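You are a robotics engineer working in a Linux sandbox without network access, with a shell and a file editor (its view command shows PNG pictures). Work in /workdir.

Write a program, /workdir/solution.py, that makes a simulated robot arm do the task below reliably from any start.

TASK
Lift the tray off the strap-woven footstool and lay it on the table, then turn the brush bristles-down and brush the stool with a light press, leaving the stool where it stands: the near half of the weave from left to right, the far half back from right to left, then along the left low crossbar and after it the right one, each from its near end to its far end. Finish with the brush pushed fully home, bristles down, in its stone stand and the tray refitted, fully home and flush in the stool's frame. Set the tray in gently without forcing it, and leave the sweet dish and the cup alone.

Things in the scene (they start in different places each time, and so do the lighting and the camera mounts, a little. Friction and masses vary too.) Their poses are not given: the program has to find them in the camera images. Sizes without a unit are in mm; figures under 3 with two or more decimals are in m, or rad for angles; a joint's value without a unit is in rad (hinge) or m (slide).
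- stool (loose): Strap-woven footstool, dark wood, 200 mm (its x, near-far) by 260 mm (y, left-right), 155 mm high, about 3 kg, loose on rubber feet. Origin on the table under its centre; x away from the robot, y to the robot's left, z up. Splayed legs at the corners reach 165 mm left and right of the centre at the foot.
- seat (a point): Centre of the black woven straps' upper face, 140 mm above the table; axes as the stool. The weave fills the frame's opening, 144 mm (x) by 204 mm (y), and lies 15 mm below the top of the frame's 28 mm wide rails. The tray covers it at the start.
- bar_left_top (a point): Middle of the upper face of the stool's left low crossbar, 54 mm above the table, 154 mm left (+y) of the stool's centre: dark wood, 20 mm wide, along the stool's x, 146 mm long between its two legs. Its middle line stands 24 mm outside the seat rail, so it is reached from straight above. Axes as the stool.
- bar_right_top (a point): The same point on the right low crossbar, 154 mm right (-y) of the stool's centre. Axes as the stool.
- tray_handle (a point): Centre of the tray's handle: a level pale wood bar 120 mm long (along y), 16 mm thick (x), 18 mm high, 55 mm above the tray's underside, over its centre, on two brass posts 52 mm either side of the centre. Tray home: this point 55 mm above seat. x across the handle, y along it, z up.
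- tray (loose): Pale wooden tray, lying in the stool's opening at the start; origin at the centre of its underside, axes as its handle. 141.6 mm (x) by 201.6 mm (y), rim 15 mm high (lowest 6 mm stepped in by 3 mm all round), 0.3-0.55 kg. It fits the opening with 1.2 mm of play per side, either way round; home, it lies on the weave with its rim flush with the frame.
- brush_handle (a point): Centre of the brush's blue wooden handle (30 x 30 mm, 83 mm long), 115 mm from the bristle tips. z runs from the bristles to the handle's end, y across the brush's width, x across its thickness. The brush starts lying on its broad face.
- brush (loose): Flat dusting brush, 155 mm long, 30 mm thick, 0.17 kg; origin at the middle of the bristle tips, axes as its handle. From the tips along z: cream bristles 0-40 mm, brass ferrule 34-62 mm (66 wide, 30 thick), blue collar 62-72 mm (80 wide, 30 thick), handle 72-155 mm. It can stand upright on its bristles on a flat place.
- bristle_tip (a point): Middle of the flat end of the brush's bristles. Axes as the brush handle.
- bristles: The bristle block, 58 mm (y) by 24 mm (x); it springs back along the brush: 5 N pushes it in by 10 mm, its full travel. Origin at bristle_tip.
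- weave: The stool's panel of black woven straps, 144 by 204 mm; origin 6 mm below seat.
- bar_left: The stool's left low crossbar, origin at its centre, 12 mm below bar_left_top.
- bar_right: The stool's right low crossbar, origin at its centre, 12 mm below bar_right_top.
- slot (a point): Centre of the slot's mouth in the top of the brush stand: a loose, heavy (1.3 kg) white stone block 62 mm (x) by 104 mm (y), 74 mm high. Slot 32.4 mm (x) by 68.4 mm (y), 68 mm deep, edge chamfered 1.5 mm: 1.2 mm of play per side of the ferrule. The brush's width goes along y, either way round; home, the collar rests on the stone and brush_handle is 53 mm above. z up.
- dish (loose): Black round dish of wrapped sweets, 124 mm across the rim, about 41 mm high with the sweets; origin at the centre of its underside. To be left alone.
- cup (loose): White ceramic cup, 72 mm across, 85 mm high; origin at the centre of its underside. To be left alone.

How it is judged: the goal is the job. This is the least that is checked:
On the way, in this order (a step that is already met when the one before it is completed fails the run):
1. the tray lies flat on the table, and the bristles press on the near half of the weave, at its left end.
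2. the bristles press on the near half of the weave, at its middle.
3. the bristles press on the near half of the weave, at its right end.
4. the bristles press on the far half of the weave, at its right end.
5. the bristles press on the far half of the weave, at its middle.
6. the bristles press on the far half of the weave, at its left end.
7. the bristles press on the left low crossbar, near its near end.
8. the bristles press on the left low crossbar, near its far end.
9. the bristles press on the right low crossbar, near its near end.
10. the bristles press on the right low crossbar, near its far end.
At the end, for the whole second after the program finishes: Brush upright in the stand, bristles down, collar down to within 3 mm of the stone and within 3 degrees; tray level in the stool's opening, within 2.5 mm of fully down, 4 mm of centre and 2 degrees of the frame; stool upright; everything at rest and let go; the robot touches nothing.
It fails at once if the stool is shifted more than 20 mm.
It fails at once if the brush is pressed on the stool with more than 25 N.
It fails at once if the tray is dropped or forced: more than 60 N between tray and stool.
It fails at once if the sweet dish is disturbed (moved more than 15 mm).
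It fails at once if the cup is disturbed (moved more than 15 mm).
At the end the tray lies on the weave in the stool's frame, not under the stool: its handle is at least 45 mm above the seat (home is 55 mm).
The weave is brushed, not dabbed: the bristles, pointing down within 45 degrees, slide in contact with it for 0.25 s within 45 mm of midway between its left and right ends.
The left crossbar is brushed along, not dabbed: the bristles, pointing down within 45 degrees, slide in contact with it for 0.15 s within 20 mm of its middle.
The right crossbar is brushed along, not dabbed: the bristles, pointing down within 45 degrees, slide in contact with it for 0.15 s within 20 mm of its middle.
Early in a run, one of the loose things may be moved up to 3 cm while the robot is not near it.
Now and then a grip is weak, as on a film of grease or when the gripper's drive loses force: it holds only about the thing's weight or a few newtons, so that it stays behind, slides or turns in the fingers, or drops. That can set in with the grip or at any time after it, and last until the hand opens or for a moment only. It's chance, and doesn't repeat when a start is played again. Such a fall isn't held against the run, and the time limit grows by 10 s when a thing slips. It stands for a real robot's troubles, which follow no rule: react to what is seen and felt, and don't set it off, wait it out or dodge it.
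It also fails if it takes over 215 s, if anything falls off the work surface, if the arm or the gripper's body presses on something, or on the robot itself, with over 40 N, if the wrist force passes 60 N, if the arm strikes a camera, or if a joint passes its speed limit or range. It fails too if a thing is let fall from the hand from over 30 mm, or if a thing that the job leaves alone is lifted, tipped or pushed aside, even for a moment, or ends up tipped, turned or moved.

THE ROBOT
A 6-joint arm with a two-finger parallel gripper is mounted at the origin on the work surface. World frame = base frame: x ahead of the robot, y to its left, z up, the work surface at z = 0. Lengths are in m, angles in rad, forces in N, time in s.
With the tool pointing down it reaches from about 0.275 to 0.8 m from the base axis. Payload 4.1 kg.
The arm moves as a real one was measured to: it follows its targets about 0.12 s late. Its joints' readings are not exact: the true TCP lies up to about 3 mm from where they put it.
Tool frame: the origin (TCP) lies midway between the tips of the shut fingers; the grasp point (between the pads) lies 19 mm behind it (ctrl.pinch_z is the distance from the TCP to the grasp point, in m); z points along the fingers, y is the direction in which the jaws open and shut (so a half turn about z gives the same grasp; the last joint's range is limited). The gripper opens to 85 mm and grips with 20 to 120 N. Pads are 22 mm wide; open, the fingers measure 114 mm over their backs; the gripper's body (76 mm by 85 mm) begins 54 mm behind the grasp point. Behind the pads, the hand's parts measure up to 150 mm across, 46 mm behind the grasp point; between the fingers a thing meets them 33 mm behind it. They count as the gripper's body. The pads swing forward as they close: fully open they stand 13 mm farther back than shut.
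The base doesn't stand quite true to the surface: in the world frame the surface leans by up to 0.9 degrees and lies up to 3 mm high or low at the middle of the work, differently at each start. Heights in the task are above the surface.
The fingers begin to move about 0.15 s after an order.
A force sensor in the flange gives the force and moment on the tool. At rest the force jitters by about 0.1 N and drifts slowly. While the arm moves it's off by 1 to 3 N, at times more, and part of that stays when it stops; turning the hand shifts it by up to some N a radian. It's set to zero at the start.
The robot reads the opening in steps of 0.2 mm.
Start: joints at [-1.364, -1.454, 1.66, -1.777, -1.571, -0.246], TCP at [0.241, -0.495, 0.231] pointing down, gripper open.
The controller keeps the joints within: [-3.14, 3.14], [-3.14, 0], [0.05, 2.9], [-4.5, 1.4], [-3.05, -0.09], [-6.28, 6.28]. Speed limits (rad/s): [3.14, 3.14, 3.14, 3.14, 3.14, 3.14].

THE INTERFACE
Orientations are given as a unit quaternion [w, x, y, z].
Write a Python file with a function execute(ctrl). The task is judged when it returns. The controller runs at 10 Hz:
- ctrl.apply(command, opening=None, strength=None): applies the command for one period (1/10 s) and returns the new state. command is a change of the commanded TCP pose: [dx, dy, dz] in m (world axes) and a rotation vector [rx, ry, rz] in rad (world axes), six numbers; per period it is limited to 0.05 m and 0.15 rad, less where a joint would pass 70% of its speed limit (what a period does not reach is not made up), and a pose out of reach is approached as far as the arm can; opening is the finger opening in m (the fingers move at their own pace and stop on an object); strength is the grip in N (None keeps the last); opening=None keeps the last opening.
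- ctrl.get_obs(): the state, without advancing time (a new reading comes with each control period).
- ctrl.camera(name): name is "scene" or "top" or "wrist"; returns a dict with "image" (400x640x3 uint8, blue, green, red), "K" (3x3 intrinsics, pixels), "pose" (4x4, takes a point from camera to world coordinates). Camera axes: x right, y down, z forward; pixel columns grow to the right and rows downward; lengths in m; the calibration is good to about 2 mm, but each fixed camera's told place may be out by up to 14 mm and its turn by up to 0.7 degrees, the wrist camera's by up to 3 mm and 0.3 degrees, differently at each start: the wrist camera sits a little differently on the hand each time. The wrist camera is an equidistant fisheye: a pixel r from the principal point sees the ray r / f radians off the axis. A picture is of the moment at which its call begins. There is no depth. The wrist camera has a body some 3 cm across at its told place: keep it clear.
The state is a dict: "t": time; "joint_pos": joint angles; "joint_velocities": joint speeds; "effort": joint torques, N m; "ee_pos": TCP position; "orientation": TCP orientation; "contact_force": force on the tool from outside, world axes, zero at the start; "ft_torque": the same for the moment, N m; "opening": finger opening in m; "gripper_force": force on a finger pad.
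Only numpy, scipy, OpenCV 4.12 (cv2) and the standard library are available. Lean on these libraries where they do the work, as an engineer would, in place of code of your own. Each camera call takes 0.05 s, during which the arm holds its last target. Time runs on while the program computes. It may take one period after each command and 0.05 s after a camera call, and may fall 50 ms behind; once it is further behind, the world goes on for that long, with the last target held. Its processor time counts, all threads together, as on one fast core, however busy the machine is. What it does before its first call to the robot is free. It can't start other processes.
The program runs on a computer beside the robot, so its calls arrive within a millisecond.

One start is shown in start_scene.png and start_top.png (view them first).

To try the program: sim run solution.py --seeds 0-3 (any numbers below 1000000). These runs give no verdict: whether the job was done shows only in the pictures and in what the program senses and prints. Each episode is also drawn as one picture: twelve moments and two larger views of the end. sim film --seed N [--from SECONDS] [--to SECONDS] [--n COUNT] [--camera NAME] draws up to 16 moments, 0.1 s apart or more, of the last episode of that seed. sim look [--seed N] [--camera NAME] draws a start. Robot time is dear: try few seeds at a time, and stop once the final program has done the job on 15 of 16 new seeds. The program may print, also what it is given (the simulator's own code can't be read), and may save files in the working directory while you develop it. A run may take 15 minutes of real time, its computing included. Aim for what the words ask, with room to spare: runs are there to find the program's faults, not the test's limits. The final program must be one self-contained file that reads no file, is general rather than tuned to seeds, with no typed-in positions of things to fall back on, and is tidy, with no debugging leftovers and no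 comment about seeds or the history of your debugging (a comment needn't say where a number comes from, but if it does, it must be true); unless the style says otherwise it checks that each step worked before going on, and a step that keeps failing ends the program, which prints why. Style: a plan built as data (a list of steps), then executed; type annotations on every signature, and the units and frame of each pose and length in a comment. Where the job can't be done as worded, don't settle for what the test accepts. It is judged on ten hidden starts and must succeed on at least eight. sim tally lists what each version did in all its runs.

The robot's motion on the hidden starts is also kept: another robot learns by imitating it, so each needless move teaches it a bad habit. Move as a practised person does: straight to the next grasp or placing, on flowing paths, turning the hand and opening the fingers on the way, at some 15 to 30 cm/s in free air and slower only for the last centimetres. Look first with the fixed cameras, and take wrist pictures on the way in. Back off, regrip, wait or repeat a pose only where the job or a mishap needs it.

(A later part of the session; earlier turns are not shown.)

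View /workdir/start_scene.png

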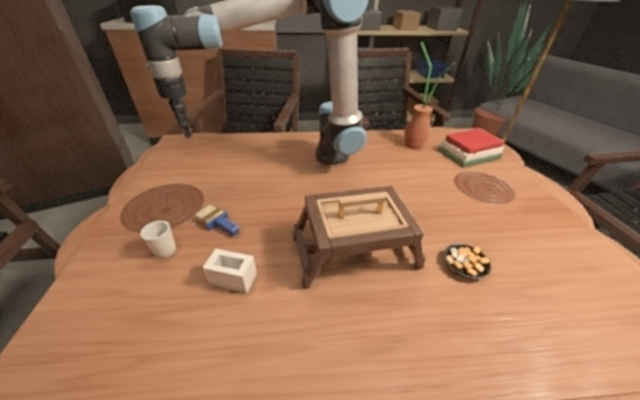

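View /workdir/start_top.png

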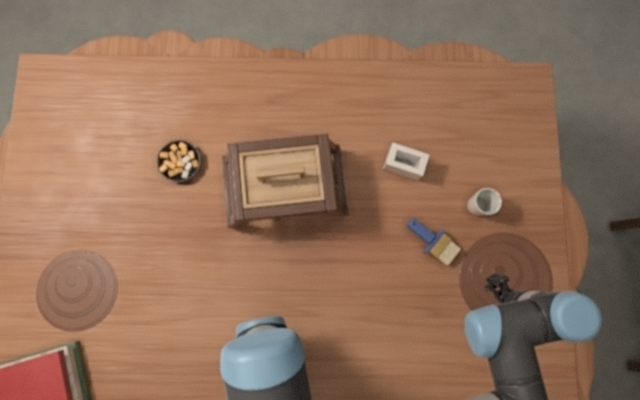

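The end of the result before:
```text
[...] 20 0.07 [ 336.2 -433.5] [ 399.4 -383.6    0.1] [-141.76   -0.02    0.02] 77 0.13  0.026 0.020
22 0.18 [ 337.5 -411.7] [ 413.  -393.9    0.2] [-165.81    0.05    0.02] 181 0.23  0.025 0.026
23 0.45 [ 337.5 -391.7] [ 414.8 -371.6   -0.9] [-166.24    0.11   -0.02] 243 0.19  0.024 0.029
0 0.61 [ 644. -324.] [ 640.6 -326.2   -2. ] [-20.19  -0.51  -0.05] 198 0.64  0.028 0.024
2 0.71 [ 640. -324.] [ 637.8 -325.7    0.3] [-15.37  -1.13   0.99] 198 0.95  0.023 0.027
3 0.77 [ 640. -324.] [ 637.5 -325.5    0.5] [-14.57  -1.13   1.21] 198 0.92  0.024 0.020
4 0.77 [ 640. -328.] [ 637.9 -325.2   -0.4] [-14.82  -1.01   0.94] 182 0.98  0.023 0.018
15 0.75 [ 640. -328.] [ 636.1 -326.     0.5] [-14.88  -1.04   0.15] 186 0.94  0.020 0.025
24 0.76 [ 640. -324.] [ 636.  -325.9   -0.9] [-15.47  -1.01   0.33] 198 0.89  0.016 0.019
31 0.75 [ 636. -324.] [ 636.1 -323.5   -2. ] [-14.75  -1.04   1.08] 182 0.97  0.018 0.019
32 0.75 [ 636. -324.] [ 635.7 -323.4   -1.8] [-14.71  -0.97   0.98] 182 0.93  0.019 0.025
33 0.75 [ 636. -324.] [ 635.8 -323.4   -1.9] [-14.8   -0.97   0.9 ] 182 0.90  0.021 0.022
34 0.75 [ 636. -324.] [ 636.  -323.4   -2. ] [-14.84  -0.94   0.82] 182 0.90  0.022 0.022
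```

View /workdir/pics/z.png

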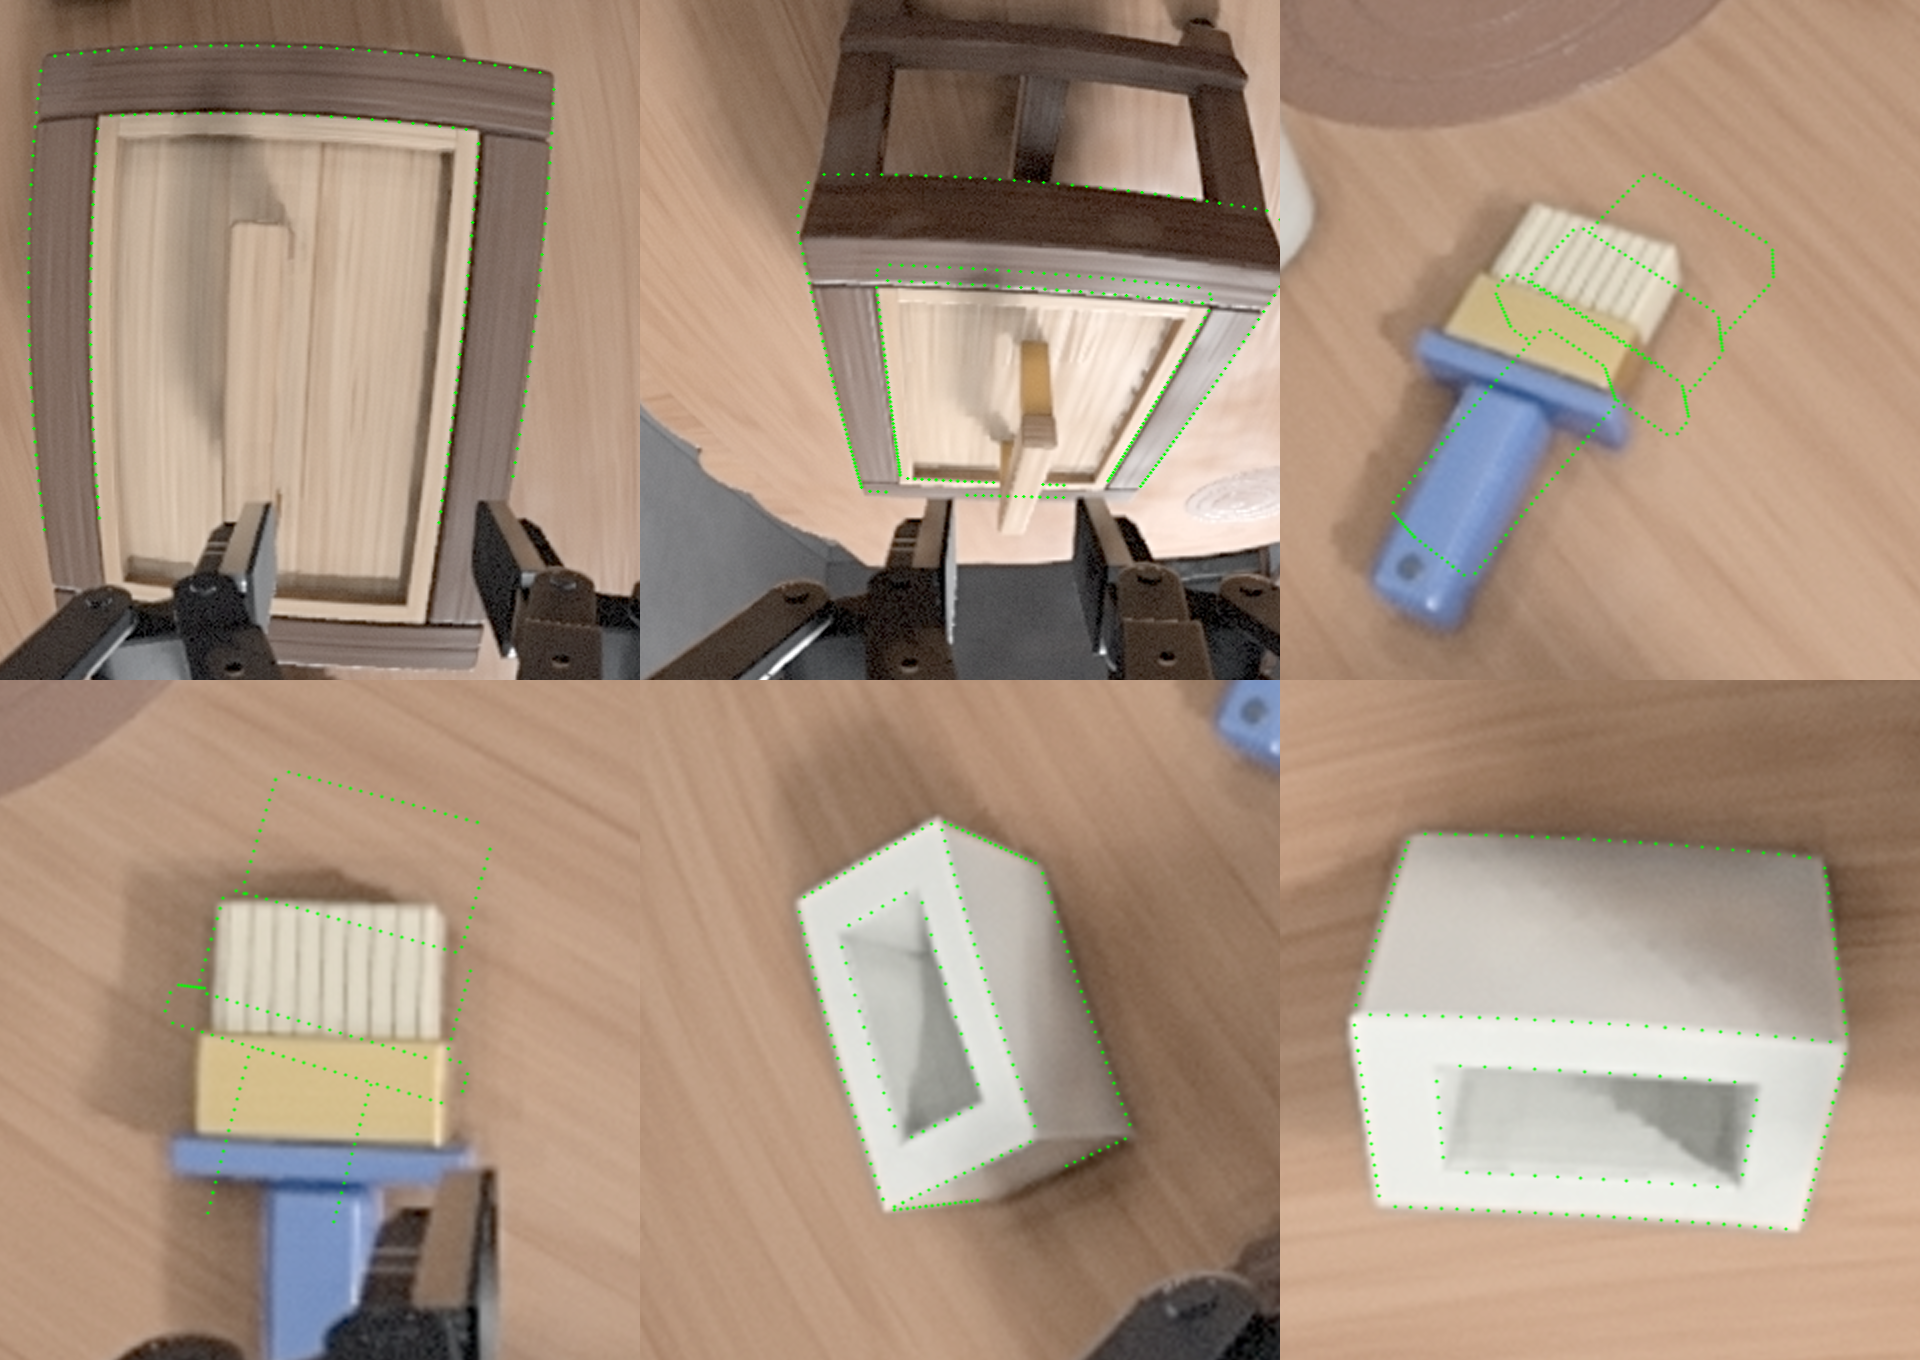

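```bash
cd /workdir; python3 - <<'E'
s=open('dev/part1.py').read()
s=s.replace("""    profile /= profile.mean(1, keepdims=True)
""","""    profile **= GAMMA
    profile /= GAMMA * profile.mean(1, keepdims=True)
""")
s=s.replace("def edge_offsets","GAMMA = float(__import__('os').environ.get('G',2.2))\ndef edge_offsets")
s=s.replace("""    return Fit(pose, len(points), float(agreed.mean()))""","""    shares = [agreed[group].mean() for group in along.T > 0.5 if group.sum() >= 8]
    return Fit(pose, len(points), float(min(shares)) if len(shares) > 1 else 0.0)""")
s=s.replace("""STOOL = Shape(
""","""LEGS = [np.vstack([corners(box((73, 100), (135, 165), (0, 0))), corners(box((73, 100), (100, 130), (140, 140)))])
        * (x, y, 1) for x in (1, -1) for y in (1, -1)]
WOODWORK = [(part, DARK_WOOD) for part in (*LEGS, *map(corners, CROSSBARS), corners(FRAME))]
STOOL = Shape(
""",1)
s=s.replace("[(corners(FRAME), DARK_WOOD), (corners(OPEN","[*WOODWORK, (corners(OPEN")
open('dev/part1.py','w').write(s)
E
sed -i 's/S.shift(.363,-.424)@S.turn(z=3.6)/S.shift(.432,-.384)@S.turn(z=3.66)/' dev/t3.py
for g in 1.6 2.2; do echo G $g; G=$g python3 dev/t2.py | sed -n 6,12p;  G=$g python3 dev/t3.py; done
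```

View /workdir/pics/z.png

```text
G 1.6
[ 42.7  -13.    -9.83   9.83  -0.01] [ 0.4   0.36 -0.33] [1.2  1.22 1.24]
[-0.76  1.4  -0.75] [-0.23  0.19 -0.26 -0.17  0.22  0.43]
[-0.38 -1.58 -0.35] [-0.06  0.05 -0.11 -0.13  0.13  0.1 ]
[-1.35  0.84  0.34] [-0.07  0.05  0.15  0.01 -0.04 -0.1 ]
[ 0.95  0.48 -1.18] [ 0.1  -1.09 -0.6  -0.02  0.04  0.14]
[1.48 0.53 2.28] [-0.28  0.32 -0.23 -0.15  0.2   0.41]
[2.97 1.16 1.28] [ 0.05 -0.12  0.08  0.    0.02 -0.29]
4 0.37 [550. -30.] [551.  -28.3   0.5] [-12.5    0.48   0.05] 57 0.38  0.055 0.020
                    [552.1 -28.7 140.8] [-12.5    0.48   0.05] 18 0.00
5 0.47 [558. -26.] [554.8 -27.4  -0.8] [-14.06  -0.2   -0.11] 76 0.82  0.046 0.021
                    [554.4 -26.2 141. ] [-14.16  -0.25  -0.12] 63 1.00
6 0.63 [554. -26.] [555.  -22.   -1.4] [-14.27   0.09   0.91] 97 0.97  0.043 0.021
                    [554.1 -25.3 141.8] [-13.98  -0.02   0.65] 91 1.00
7 0.67 [554. -26.] [554.7 -21.9  -1.7] [-14.17   0.1    1.07] 111 0.88  0.042 0.024
                    [554.  -25.2 141.7] [-13.97  -0.11   0.7 ] 121 1.00
8 0.67 [554. -26.] [554.8 -21.8  -1.8] [-14.19   0.09   1.13] 111 0.91  0.044 0.023
                    [554.  -25.2 141.7] [-13.97  -0.12   0.72] 123 1.00
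10 0.64 [554. -26.] [554.1 -21.6  -1.2] [-14.2    0.26   1.16] 99 0.91  0.039 0.021
                    [553.5 -25.1 141.8] [-13.96   0.07   0.74] 98 1.00
12 0.63 [554. -26.] [554.4 -22.9  -0.4] [-13.97  -0.03   0.39] 94 0.85  0.041 0.020
                    [553.3 -25.1 141.7] [-13.98  -0.22   0.44] 92 1.00
14 0.46 [558. -26.] [554.3 -23.8  -0.6] [-14.    -0.11   0.15] 70 0.94  0.040 0.019
                    [553.2 -25.6 141.3] [-14.03  -0.16   0.08] 59 1.00
26 0.43 [554. -30.] [553.  -30.1  -1.6] [-14.24  -0.11   0.3 ] 142 0.50  0.042 0.017
                    [552.3 -30.7 140.4] [-13.96   0.3    0.07] 125 0.67
27 0.43 [554. -30.] [552.8 -29.9  -1.7] [-14.2    0.05   0.31] 142 0.40  0.031 0.016
                    [552.4 -30.7 140.3] [-13.94   0.41   0.08] 128 0.71
29 0.42 [554. -30.] [552.6 -31.4  -1.8] [-14.32  -0.07   0.16] 151 0.00  0.060 0.033
                    [551.9 -31.6 140.6] [-14.07   0.13   0.08] 125 0.80
0 0.78 [ 367.9 -414.7] [ 438.5 -382.8   -1.8] [-153.99   -0.08    0.11] 288 0.34  0.033 0.044
1 0.80 [ 367.9 -414.7] [ 435.1 -383.     2.2] [-151.65    0.15    0.  ] 293 0.22  0.033 0.041
2 0.86 [ 363.9 -418.7] [ 430.7 -388.2   -4.1] [-152.9     0.26    0.27] 241 0.66  0.031 0.040
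3 0.90 [ 362.5 -427.6] [ 430.4 -388.6   -4.8] [-152.25    0.49    0.25] 214 0.20  0.032 0.036
15 0.89 [ 370.5 -415.6] [ 437.7 -378.6   -6.3] [-152.29    1.15    0.16] 279 0.64  0.024 0.015
16 0.68 [ 370.5 -415.6] [ 436.9 -375.8   -4.6] [-151.14    0.74    0.19] 207 0.44  0.032 0.019
17 0.19 [ 361.4 -420.4] [ 432.9 -370.4   -2.1] [-146.51    0.02   -0.04] 70 0.54  0.029 0.020
20 0.08 [ 334.5 -431.6] [ 409.  -392.8   -2.8] [-151.05    0.08    0.24] 80 0.00  0.024 0.023
22 0.57 [ 367.9 -410.7] [ 437.8 -375.5   -3.4] [-152.47    0.27    0.04] 164 0.33  0.024 0.026
23 0.87 [ 370.5 -411.6] [ 437.5 -374.6   -4.4] [-151.15   -0.04   -0.17] 249 0.12  0.025 0.030
0 0.61 [ 644. -324.] [ 640.7 -326.3   -2.1] [-20.21  -0.53  -0.11] 198 0.53  0.028 0.027
2 0.71 [ 640. -324.] [ 638.6 -325.4   -0.5] [-15.37  -1.12   1.04] 198 0.86  0.023 0.026
3 0.77 [ 640. -324.] [ 638.4 -325.4   -0.6] [-14.56  -1.16   1.22] 198 0.86  0.023 0.023
4 0.77 [ 640. -328.] [ 638.8 -325.3   -2. ] [-14.78  -1.05   1.01] 182 0.98  0.015 0.026
15 0.75 [ 640. -328.] [ 636.9 -326.7   -1.2] [-14.93  -1.08   0.06] 186 0.87  0.025 0.026
24 0.76 [ 640. -324.] [ 636.7 -325.9   -1.8] [-15.43  -1.03   0.37] 198 0.78  0.022 0.029
31 0.75 [ 636. -324.] [ 636.9 -323.5   -2.9] [-14.78  -1.     1.05] 182 0.64  0.021 0.025
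32 0.75 [ 636. -324.] [ 636.6 -323.5   -2.9] [-14.77  -0.86   0.88] 182 0.61  0.024 0.027
33 0.75 [ 636. -324.] [ 636.6 -323.5   -2.9] [-14.84  -0.88   0.84] 182 0.59  0.022 0.026
34 0.75 [ 636. -324.] [ 636.7 -323.5   -3. ] [-14.86  -0.83   0.76] 182 0.61  0.023 0.026
G 2.2
[ 42.7  -13.    -9.91   9.91  -0.01] [ 0.24  0.35 -0.02] [1.26 1.21 1.32]
[-0.84  1.43 -0.57] [-0.27  0.2  -0.24 -0.21  0.22  0.45]
[-0.48 -1.55 -0.19] [-0.07  0.06 -0.09 -0.11  0.1   0.13]
[-2.15  0.53  1.82] [ 1.47 -0.15  0.02 -0.02  0.   -0.22]
[ 0.45  0.31 -0.26] [ 1.   -0.17 -0.51 -0.01  0.03 -0.  ]
[1.24 0.49 2.61] [-0.11  0.61 -0.37 -0.11  0.13  0.28]
[2.88 1.19 1.47] [ 0.03 -0.1   0.11  0.02  0.01 -0.24]
4 0.37 [550. -30.] [550.9 -28.5   0.6] [-12.49   0.45   0.05] 57 0.38  0.050 0.020
                    [551.9 -28.8 140.9] [-12.49   0.45   0.05] 18 0.00
5 0.47 [558. -26.] [554.8 -27.4  -0.6] [-14.04  -0.22  -0.09] 76 0.79  0.040 0.018
                    [554.6 -26.  140.7] [-14.16  -0.24  -0.08] 63 1.00
6 0.63 [554. -26.] [555.  -21.8  -1.2] [-14.25   0.09   0.91] 97 0.95  0.039 0.019
                    [554.2 -25.2 141.4] [-13.98   0.     0.69] 91 1.00
7 0.67 [554. -26.] [554.8 -21.8  -1.4] [-14.17   0.07   1.07] 111 0.94  0.038 0.020
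                    [554.1 -25.1 141.2] [-13.98  -0.12   0.72] 120 1.00
8 0.67 [554. -26.] [554.8 -21.6  -1.6] [-14.2    0.1    1.16] 111 0.91  0.040 0.021
                    [554.1 -25.2 141.2] [-13.98  -0.12   0.76] 122 1.00
10 0.64 [554. -26.] [554.1 -21.4  -1.1] [-14.2    0.27   1.2 ] 99 0.91  0.042 0.021
                    [553.6 -25.1 141.4] [-13.96   0.08   0.77] 98 1.00
12 0.63 [554. -26.] [554.4 -22.8  -0.3] [-13.97  -0.04   0.4 ] 94 0.85  0.040 0.024
                    [553.4 -25.1 141.3] [-13.98  -0.22   0.47] 92 1.00
14 0.46 [558. -26.] [554.3 -23.8  -0.5] [-14.02  -0.11   0.13] 70 0.97  0.053 0.020
                    [553.3 -25.5 141. ] [-14.04  -0.15   0.09] 58 1.00
26 0.43 [554. -30.] [553.  -30.3  -1.4] [-14.23  -0.17   0.32] 142 0.40  0.047 0.025
                    [552.3 -30.5 140.3] [-13.97   0.21   0.15] 125 0.84
27 0.43 [554. -30.] [552.8 -30.   -1.6] [-14.2    0.02   0.34] 142 0.20  0.041 0.025
                    [552.4 -30.5 140.2] [-13.95   0.32   0.15] 128 0.79
29 0.42 [554. -30.] [552.5 -31.6  -1.7] [-14.31  -0.07   0.17] 151 0.00  0.044 0.023
                    [552.  -31.2 140.4] [-14.06   0.11   0.14] 125 0.80
0 0.78 [ 367.9 -414.7] [ 439.3 -382.7   -3.2] [-154.36   -0.2     0.02] 288 0.30  0.017 0.027
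1 0.80 [ 367.9 -414.7] [ 437.7 -383.9   -4.8] [-153.73    0.1    -0.22] 293 0.18  0.020 0.026
2 0.86 [ 363.9 -418.7] [ 430.3 -388.7   -3.1] [-152.98    0.12    0.2 ] 241 0.64  0.020 0.024
3 0.90 [ 362.5 -427.6] [ 430.6 -389.2   -4.8] [-152.81    0.43    0.18] 214 0.63  0.018 0.021
15 0.89 [ 370.5 -415.6] [ 437.9 -378.8   -5.8] [-152.44    1.72    0.04] 279 0.58  0.020 0.025
16 0.68 [ 370.5 -415.6] [ 436.7 -376.1   -5.3] [-150.96    0.98    0.17] 207 0.25  0.019 0.022
17 0.19 [ 361.4 -420.4] [ 433.1 -370.5   -2.2] [-146.6     0.06   -0.02] 70 0.54  0.018 0.018
20 0.08 [ 334.5 -431.6] [ 409.2 -392.8   -2.7] [-151.09    0.08    0.24] 80 0.00  0.018 0.016
22 0.57 [ 367.9 -410.7] [ 438.  -376.1   -4.2] [-152.69    0.31    0.1 ] 164 0.33  0.021 0.020
23 0.87 [ 370.5 -411.6] [ 437.4 -374.7   -4.8] [-150.96   -0.     -0.15] 249 0.08  0.020 0.026
0 0.61 [ 644. -324.] [ 640.5 -326.5   -2. ] [-20.27  -0.49  -0.16] 198 0.56  0.026 0.023
2 0.71 [ 640. -324.] [ 638.9 -325.3   -1. ] [-15.43  -1.08   1.04] 198 0.86  0.021 0.024
3 0.77 [ 640. -324.] [ 639.2 -325.2   -1.6] [-14.54  -1.2    1.25] 198 0.86  0.019 0.023
4 0.77 [ 640. -328.] [ 639.7 -325.4   -3.3] [-14.77  -1.12   1.04] 182 0.98  0.018 0.022
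15 0.75 [ 640. -328.] [ 637.6 -327.3   -2.6] [-14.95  -1.17  -0.03] 187 0.90  0.020 0.021
24 0.76 [ 640. -324.] [ 637.3 -325.8   -2.6] [-15.4   -1.03   0.43] 198 0.75  0.019 0.023
31 0.75 [ 636. -324.] [ 637.5 -323.4   -3.6] [-14.74  -1.01   1.12] 182 0.64  0.020 0.019
32 0.75 [ 636. -324.] [ 637.2 -323.6   -3.6] [-14.79  -0.83   0.84] 182 0.61  0.019 0.019
33 0.75 [ 636. -324.] [ 637.2 -323.7   -3.6] [-14.9   -0.83   0.74] 182 0.59  0.017 0.019
34 0.75 [ 636. -324.] [ 637.3 -323.7   -3.6] [-14.91  -0.81   0.72] 182 0.61  0.017 0.023
```

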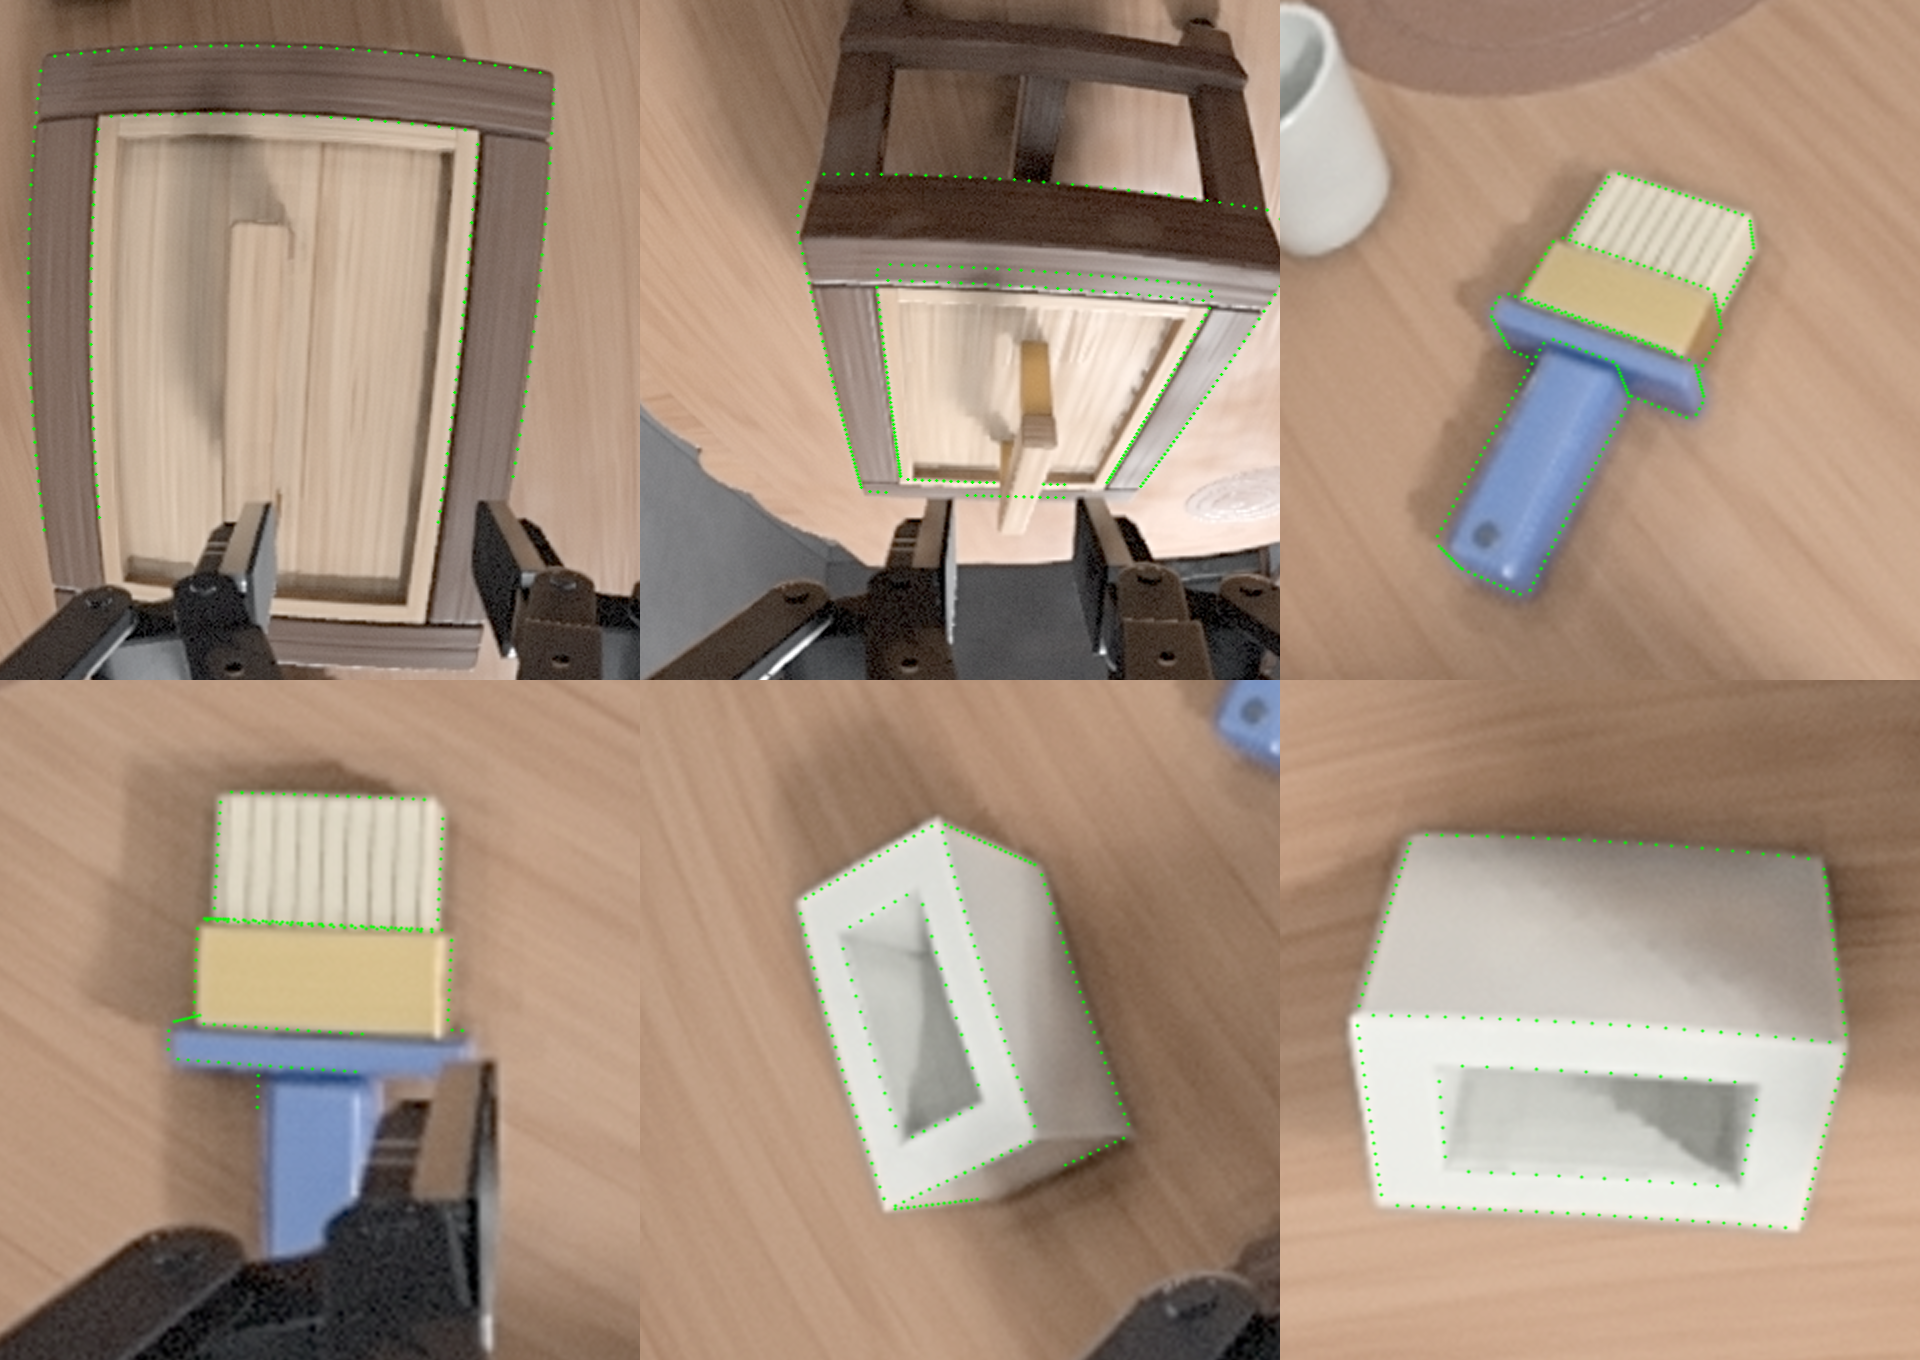

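```bash
cd /workdir; cat > dev/t4.py <<'E'
from tools import *
import part1 as S,warnings;warnings.simplefilter('ignore')
log,pics=pickle.load(open('dev/fly.pkl','rb'));W=[c for c in pics if c['name']=='wrist']
def view(c):
    T=tcp(c['obs']);return S.View(c['image'],c['K'],T@S.shift(.0008,-.0014,.0006)@S.inv(T)@c['pose'],True,[(S.hand_boxes(c['obs']['opening']),T)])
ims=[]
for k in (0,1,2,3,4,14,15,16,22,23,24,25):
    v=view(W[k]);xs,ys=np.meshgrid(np.arange(-110,110,.5),np.arange(-110,110,.5))
    g=np.stack([.435-ys/1e3,-.385-xs/1e3,0*xs+.03],-1);im=v.sample(v.project(g)).clip(0,255).astype(np.uint8)
    im[::40]=255;im[:,::40]=255;cv2.putText(im,'%d %s'%(k,(v.eye*1e3).round()),(5,20),0,.6,(0,0,0),2);ims.append(im)
cv2.imwrite('pics/z.png',grid(ims,4))
E
python3 dev/t4.py
```

View /workdir/pics/z.png

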